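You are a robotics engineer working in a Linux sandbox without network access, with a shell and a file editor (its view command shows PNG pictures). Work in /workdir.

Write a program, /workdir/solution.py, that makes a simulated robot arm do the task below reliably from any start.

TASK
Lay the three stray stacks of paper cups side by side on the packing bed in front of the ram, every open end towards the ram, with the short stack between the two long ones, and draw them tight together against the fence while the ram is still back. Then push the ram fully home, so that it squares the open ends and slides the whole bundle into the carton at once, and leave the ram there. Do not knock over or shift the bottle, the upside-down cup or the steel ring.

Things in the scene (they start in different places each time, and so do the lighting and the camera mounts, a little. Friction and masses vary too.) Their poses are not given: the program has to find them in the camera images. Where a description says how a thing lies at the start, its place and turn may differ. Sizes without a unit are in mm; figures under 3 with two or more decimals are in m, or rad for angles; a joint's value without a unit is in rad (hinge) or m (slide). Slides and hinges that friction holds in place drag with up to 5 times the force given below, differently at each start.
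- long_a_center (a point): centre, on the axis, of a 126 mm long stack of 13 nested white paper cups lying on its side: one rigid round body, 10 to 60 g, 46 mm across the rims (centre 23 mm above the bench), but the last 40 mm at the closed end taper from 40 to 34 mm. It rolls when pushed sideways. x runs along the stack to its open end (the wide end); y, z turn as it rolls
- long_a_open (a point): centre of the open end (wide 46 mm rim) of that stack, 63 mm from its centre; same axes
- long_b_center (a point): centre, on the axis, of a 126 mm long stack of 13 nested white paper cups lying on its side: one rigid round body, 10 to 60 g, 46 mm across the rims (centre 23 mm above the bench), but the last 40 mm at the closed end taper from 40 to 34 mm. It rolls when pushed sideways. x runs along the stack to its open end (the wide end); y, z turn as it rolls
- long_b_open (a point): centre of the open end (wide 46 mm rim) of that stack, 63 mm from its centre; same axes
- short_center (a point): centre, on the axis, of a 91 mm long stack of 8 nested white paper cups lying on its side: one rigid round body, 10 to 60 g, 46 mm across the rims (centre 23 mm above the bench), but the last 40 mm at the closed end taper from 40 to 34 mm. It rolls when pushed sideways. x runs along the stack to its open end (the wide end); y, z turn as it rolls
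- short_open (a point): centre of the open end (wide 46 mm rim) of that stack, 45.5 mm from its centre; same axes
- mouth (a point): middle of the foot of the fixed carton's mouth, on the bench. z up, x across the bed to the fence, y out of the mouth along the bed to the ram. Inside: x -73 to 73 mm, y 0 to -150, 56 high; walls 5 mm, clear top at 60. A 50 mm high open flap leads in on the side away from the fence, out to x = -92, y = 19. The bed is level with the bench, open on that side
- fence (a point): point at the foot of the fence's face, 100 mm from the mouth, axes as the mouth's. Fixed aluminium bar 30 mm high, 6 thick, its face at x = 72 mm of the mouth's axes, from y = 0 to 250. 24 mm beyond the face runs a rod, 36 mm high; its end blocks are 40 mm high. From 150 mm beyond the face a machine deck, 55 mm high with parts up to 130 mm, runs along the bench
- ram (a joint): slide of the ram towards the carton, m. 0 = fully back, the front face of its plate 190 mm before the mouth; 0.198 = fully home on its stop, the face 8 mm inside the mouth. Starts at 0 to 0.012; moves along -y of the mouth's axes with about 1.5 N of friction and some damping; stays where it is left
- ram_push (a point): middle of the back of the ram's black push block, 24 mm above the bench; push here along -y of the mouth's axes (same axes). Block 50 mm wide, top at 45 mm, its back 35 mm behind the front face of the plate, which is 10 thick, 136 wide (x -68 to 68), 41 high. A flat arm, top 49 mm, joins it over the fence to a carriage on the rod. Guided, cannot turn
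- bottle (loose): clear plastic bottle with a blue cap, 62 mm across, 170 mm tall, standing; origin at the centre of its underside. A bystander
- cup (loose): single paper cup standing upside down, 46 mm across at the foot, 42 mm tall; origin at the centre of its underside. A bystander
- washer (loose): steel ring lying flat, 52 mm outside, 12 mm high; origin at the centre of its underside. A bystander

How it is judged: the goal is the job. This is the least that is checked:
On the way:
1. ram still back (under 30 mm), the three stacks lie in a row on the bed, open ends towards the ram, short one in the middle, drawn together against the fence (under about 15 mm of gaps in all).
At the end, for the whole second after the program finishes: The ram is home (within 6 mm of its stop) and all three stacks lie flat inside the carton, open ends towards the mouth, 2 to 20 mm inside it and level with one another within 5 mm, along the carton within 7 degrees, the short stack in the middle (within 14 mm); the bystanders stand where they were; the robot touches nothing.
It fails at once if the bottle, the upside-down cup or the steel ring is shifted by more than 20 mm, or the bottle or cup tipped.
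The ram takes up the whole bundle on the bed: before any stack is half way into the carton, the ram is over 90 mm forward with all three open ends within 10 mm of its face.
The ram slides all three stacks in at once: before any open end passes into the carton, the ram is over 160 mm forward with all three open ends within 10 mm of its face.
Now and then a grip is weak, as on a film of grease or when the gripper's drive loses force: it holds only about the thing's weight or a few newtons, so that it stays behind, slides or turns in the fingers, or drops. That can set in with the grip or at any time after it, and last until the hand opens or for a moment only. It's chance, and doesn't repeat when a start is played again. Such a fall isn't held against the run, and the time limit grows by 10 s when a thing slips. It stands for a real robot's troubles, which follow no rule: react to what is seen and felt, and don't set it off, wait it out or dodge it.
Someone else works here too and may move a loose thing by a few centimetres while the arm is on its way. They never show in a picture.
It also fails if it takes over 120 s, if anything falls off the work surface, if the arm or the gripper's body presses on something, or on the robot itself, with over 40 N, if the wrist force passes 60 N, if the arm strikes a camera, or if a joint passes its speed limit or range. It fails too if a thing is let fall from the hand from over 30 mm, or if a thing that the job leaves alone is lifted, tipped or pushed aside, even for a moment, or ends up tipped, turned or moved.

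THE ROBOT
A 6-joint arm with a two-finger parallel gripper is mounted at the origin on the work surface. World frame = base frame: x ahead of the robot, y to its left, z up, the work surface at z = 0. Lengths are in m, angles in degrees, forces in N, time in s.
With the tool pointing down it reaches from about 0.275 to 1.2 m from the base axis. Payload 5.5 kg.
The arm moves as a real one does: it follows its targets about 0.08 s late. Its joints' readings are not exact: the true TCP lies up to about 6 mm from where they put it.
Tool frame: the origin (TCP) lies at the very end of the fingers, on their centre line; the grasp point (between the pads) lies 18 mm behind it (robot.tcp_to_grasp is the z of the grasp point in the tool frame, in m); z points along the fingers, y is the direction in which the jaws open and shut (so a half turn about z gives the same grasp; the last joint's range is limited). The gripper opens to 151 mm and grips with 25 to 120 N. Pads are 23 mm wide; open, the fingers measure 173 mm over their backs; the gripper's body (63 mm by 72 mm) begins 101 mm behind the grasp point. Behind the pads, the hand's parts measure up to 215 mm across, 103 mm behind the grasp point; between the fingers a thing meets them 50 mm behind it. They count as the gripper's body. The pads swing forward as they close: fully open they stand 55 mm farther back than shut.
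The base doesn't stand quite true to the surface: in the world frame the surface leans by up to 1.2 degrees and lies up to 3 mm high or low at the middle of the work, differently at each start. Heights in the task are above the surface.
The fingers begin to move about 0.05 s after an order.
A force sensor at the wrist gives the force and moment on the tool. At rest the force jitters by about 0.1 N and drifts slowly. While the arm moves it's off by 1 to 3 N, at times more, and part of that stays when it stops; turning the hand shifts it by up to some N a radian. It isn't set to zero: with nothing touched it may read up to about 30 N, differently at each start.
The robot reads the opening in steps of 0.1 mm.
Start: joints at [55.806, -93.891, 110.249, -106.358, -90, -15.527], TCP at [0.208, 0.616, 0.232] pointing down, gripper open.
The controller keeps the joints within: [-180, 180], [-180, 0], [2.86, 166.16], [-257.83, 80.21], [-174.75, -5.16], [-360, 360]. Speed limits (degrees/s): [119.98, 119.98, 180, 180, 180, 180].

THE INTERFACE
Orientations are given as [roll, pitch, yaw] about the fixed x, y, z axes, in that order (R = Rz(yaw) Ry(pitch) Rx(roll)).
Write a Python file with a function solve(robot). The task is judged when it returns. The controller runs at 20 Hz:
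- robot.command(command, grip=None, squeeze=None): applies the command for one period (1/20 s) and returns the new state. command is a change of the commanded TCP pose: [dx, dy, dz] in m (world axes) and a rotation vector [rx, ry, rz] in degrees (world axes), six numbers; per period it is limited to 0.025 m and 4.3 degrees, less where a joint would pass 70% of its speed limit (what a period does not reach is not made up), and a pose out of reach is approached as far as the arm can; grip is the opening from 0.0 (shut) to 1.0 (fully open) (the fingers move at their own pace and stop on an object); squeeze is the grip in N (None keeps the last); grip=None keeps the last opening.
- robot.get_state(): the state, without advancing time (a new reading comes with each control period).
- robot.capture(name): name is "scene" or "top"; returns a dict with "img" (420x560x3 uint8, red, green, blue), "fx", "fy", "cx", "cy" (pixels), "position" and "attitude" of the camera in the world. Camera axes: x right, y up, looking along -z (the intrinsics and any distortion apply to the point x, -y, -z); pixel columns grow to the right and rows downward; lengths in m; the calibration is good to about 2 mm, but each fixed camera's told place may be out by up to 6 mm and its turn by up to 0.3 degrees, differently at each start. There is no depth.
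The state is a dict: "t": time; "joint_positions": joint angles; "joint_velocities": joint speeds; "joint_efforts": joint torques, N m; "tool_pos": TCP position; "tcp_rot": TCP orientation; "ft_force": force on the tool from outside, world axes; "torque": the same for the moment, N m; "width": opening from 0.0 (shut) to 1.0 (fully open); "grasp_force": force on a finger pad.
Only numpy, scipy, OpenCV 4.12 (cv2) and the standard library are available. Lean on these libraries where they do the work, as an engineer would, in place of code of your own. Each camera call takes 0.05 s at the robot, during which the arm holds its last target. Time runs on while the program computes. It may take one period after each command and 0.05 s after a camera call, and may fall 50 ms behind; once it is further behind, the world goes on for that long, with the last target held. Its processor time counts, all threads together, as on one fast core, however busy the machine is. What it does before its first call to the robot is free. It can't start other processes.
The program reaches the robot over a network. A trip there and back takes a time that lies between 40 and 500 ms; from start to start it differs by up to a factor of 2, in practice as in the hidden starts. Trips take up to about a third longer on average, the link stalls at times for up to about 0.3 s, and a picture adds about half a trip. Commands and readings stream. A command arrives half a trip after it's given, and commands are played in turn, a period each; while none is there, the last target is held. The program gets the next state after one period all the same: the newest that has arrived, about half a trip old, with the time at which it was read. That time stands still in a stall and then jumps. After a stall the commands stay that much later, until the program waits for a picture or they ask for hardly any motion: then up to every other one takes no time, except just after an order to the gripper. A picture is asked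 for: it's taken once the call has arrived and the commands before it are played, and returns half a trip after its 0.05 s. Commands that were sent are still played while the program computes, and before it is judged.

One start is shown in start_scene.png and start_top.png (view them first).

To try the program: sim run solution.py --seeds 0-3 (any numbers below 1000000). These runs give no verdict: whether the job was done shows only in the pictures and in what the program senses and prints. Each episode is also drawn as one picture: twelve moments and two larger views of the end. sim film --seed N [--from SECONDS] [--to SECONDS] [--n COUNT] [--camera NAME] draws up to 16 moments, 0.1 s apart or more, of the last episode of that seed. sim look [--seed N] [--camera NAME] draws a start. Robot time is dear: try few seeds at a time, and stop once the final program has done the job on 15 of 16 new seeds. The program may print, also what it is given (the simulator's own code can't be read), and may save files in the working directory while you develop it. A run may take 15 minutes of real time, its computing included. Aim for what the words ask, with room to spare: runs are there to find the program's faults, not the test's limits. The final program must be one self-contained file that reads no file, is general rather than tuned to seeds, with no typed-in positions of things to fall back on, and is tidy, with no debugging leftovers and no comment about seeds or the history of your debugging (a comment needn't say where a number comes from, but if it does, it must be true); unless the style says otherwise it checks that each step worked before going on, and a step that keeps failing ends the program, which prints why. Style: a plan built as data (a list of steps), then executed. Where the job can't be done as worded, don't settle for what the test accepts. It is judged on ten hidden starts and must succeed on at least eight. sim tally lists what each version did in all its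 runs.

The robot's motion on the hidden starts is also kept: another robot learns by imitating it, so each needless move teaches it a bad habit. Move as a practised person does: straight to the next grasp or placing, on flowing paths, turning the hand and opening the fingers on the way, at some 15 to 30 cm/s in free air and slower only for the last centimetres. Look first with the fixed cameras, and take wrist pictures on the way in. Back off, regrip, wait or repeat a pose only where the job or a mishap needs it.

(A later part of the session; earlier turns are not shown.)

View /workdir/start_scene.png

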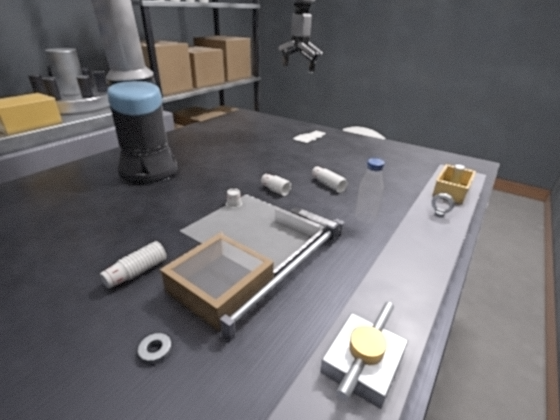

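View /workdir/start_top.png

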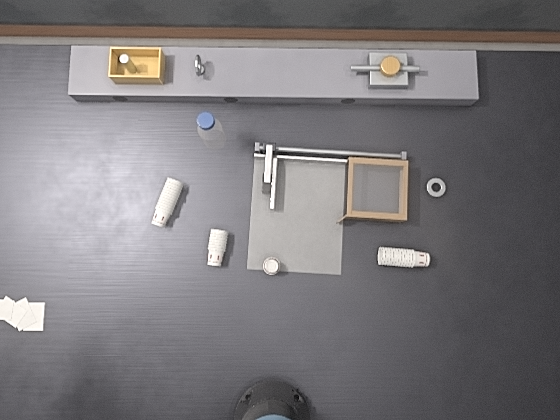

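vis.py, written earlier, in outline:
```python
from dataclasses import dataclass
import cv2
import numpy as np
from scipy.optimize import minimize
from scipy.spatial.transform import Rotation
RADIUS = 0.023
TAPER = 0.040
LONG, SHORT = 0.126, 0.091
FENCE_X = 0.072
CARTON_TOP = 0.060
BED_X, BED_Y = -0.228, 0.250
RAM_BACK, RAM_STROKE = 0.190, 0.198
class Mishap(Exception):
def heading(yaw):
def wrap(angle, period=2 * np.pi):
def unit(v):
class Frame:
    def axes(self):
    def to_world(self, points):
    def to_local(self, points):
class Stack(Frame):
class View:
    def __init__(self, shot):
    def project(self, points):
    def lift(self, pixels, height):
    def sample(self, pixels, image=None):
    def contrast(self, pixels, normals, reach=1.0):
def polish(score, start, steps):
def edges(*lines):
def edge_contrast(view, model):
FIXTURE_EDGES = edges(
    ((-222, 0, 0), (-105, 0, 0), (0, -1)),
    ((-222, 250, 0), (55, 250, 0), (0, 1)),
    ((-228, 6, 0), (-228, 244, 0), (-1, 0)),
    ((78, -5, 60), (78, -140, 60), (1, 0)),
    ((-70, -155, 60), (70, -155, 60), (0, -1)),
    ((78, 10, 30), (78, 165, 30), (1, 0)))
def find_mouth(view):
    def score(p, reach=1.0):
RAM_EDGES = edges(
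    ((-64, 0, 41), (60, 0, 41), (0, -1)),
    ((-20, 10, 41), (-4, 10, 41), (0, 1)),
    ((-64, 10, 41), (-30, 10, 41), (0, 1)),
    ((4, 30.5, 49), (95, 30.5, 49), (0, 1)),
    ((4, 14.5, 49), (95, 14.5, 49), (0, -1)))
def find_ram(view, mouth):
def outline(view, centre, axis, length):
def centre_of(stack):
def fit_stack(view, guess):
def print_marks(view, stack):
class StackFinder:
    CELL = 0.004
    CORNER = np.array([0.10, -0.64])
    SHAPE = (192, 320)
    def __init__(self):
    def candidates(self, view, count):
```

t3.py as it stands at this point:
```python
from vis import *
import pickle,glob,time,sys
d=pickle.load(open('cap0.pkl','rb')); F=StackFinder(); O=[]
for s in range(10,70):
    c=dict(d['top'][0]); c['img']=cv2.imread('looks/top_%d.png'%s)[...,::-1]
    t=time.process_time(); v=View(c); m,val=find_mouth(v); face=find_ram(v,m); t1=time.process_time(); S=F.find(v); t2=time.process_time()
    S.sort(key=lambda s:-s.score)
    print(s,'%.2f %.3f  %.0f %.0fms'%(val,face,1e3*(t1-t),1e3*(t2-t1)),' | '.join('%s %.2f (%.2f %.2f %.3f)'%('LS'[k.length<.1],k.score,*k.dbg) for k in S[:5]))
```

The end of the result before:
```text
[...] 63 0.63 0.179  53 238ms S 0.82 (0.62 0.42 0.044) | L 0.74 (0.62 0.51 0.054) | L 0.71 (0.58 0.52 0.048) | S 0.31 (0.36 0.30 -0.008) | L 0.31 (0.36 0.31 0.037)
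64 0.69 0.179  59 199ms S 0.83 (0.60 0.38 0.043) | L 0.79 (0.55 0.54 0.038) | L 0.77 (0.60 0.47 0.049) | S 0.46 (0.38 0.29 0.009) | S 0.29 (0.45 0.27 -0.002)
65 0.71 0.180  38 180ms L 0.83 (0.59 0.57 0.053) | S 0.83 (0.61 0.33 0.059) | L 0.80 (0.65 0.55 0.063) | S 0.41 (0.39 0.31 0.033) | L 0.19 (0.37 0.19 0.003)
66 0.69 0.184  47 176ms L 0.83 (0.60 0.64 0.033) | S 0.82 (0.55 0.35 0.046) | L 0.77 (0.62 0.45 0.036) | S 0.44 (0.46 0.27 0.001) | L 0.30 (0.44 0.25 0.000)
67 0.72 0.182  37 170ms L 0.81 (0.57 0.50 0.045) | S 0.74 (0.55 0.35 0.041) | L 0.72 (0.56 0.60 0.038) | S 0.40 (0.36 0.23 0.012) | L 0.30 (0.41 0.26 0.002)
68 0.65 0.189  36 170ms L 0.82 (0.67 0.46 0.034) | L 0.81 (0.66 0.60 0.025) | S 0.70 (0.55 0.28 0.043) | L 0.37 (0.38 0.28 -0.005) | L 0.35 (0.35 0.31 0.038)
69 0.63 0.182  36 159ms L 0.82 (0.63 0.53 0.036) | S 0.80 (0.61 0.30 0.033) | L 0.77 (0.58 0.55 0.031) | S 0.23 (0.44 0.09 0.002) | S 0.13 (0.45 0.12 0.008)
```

```bash
cd /workdir; cat > dbg.py <<'E'
import cv2, numpy as np
def draw(V,v,stacks,mouth=None,crop=(80,330,80,480),k=2.4):
    y0,y1,x0,x1=crop
    im=cv2.resize(v.rgb[y0:y1,x0:x1,::-1].astype(np.uint8),None,fx=k,fy=k,interpolation=cv2.INTER_CUBIC)
    def pt(p,c): 
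        q=(p-[x0,y0]+.5)*k-.5; cv2.circle(im,(int(round(q[0])),int(round(q[1]))),1,c,-1); return (int(q[0]),int(q[1]))
    for s in stacks:
        px,n,_=V.outline(v,V.centre_of(s),np.r_[V.heading(s.yaw),0],s.length)
        for p in px: q=pt(p,(0,255,0) if s.score>.47 else (0,0,255))
        cv2.putText(im,'%.2f'%s.score,q,0,.5,(0,255,255))
    if mouth is not None:
        for p in v.project(mouth.to_world(V.FIXTURE_EDGES[0])): pt(p,(255,0,0))
    return im
def sheet(O,n,f):
    O=list(O)
    while len(O)%n: O.append(O[0]*0)
    cv2.imwrite(f,np.vstack([np.hstack(O[i:i+n]) for i in range(0,len(O),n)]))
E
cat > t4.py <<'E'
import vis as V, pickle, cv2, dbg
d=pickle.load(open('cap0.pkl','rb')); F=V.StackFinder(); O=[]
for s in (24,44,60,52,15,32):
    c=dict(d['top'][0]); c['img']=cv2.imread('looks/top_%d.png'%s)[...,::-1]
    v=V.View(c); O.append(dbg.draw(V,v,F.find(v),V.find_mouth(v)[0]))
dbg.sheet(O,2,'a.png')
E
python3 t4.py
```

View /workdir/a.png

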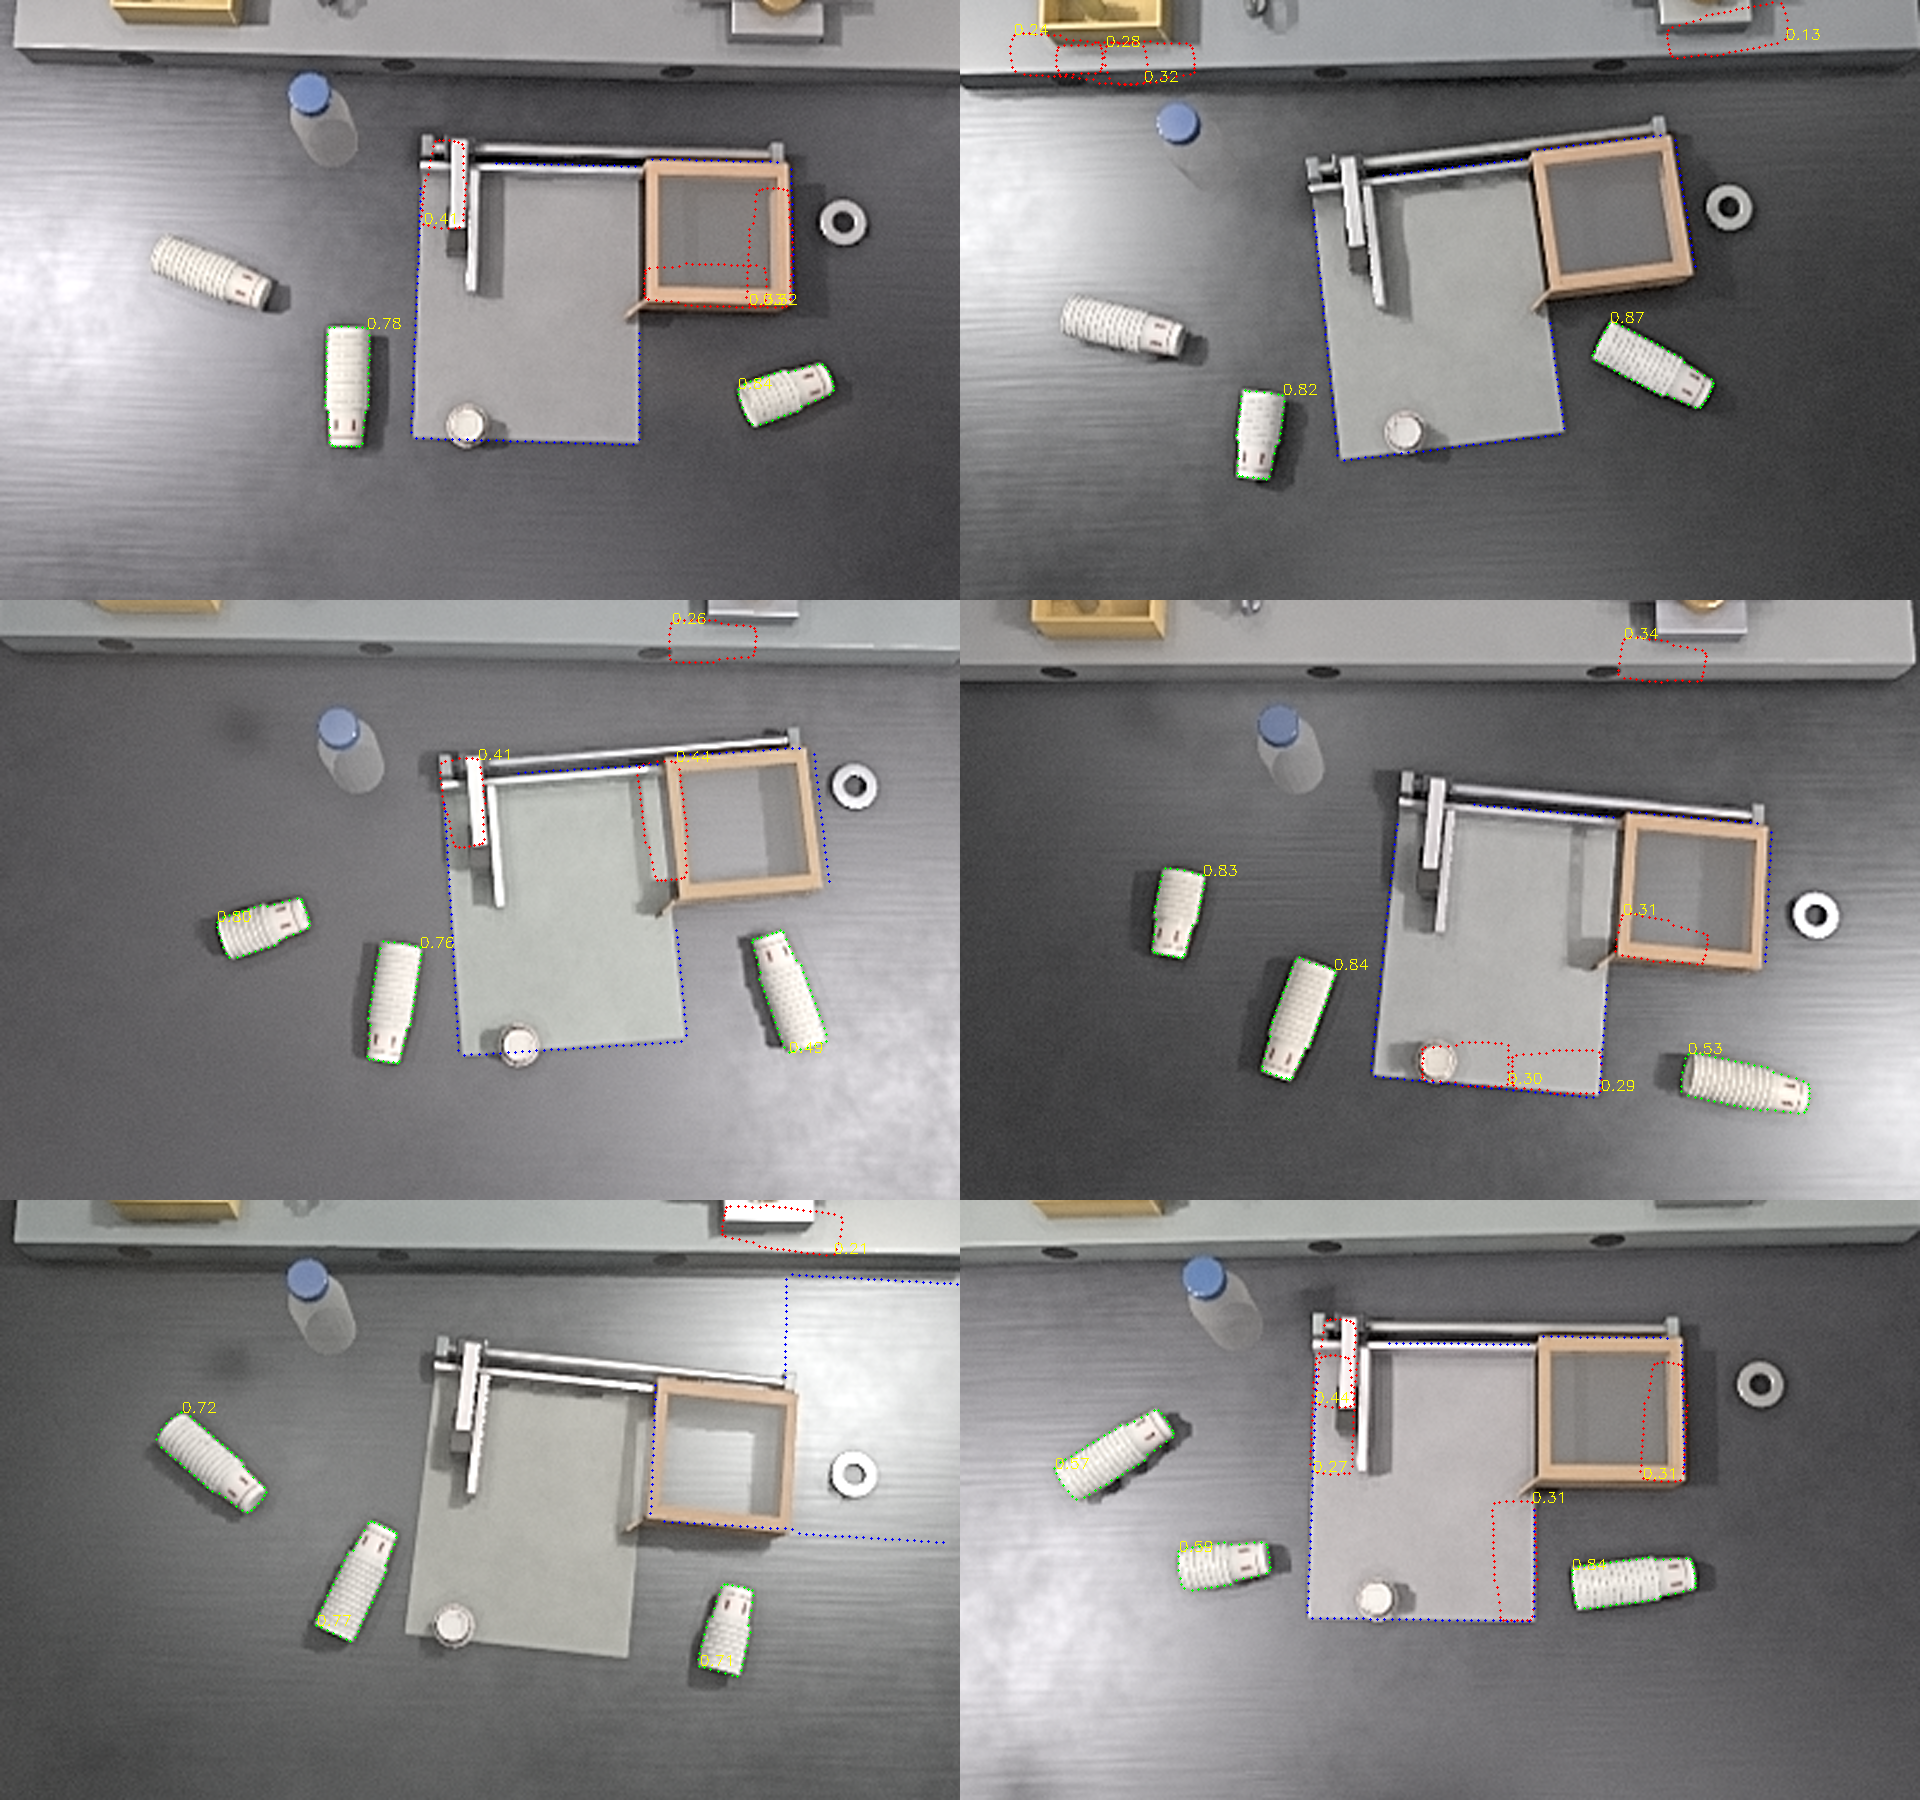

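```bash
cd /workdir; cat > t5.py <<'E'
import cv2,numpy as np,pickle,dbg
log,pics=pickle.load(open('e1.pkl','rb'))
ims=[cv2.imread('looks/top_%d.png'%s)[...,::-1] for s in (24,60,62,10,68)]+[pics[-3][1]['img']]
O=[]
for im in ims:
    f=im[100:310,100:460].astype(np.float32); R,G,B=cv2.split(f); Y=cv2.GaussianBlur(f.mean(2),(0,0),2)+20
    red=cv2.GaussianBlur(R-2*G+B,(0,0),.8); red=(red-cv2.GaussianBlur(red,(0,0),4))/Y
    warm=cv2.GaussianBlur(R+G-2*B,(0,0),1)/2/Y
    g=lambda a:cv2.cvtColor(np.clip(a,0,255).astype(np.uint8),cv2.COLOR_GRAY2BGR)
    O+=[cv2.resize(a,None,fx=1.7,fy=1.7) for a in (im[100:310,100:460,::-1],g(red*4000),g(128+warm*1200))]
dbg.sheet(O,3,'a.png')
E
python3 t5.py
```

View /workdir/a.png

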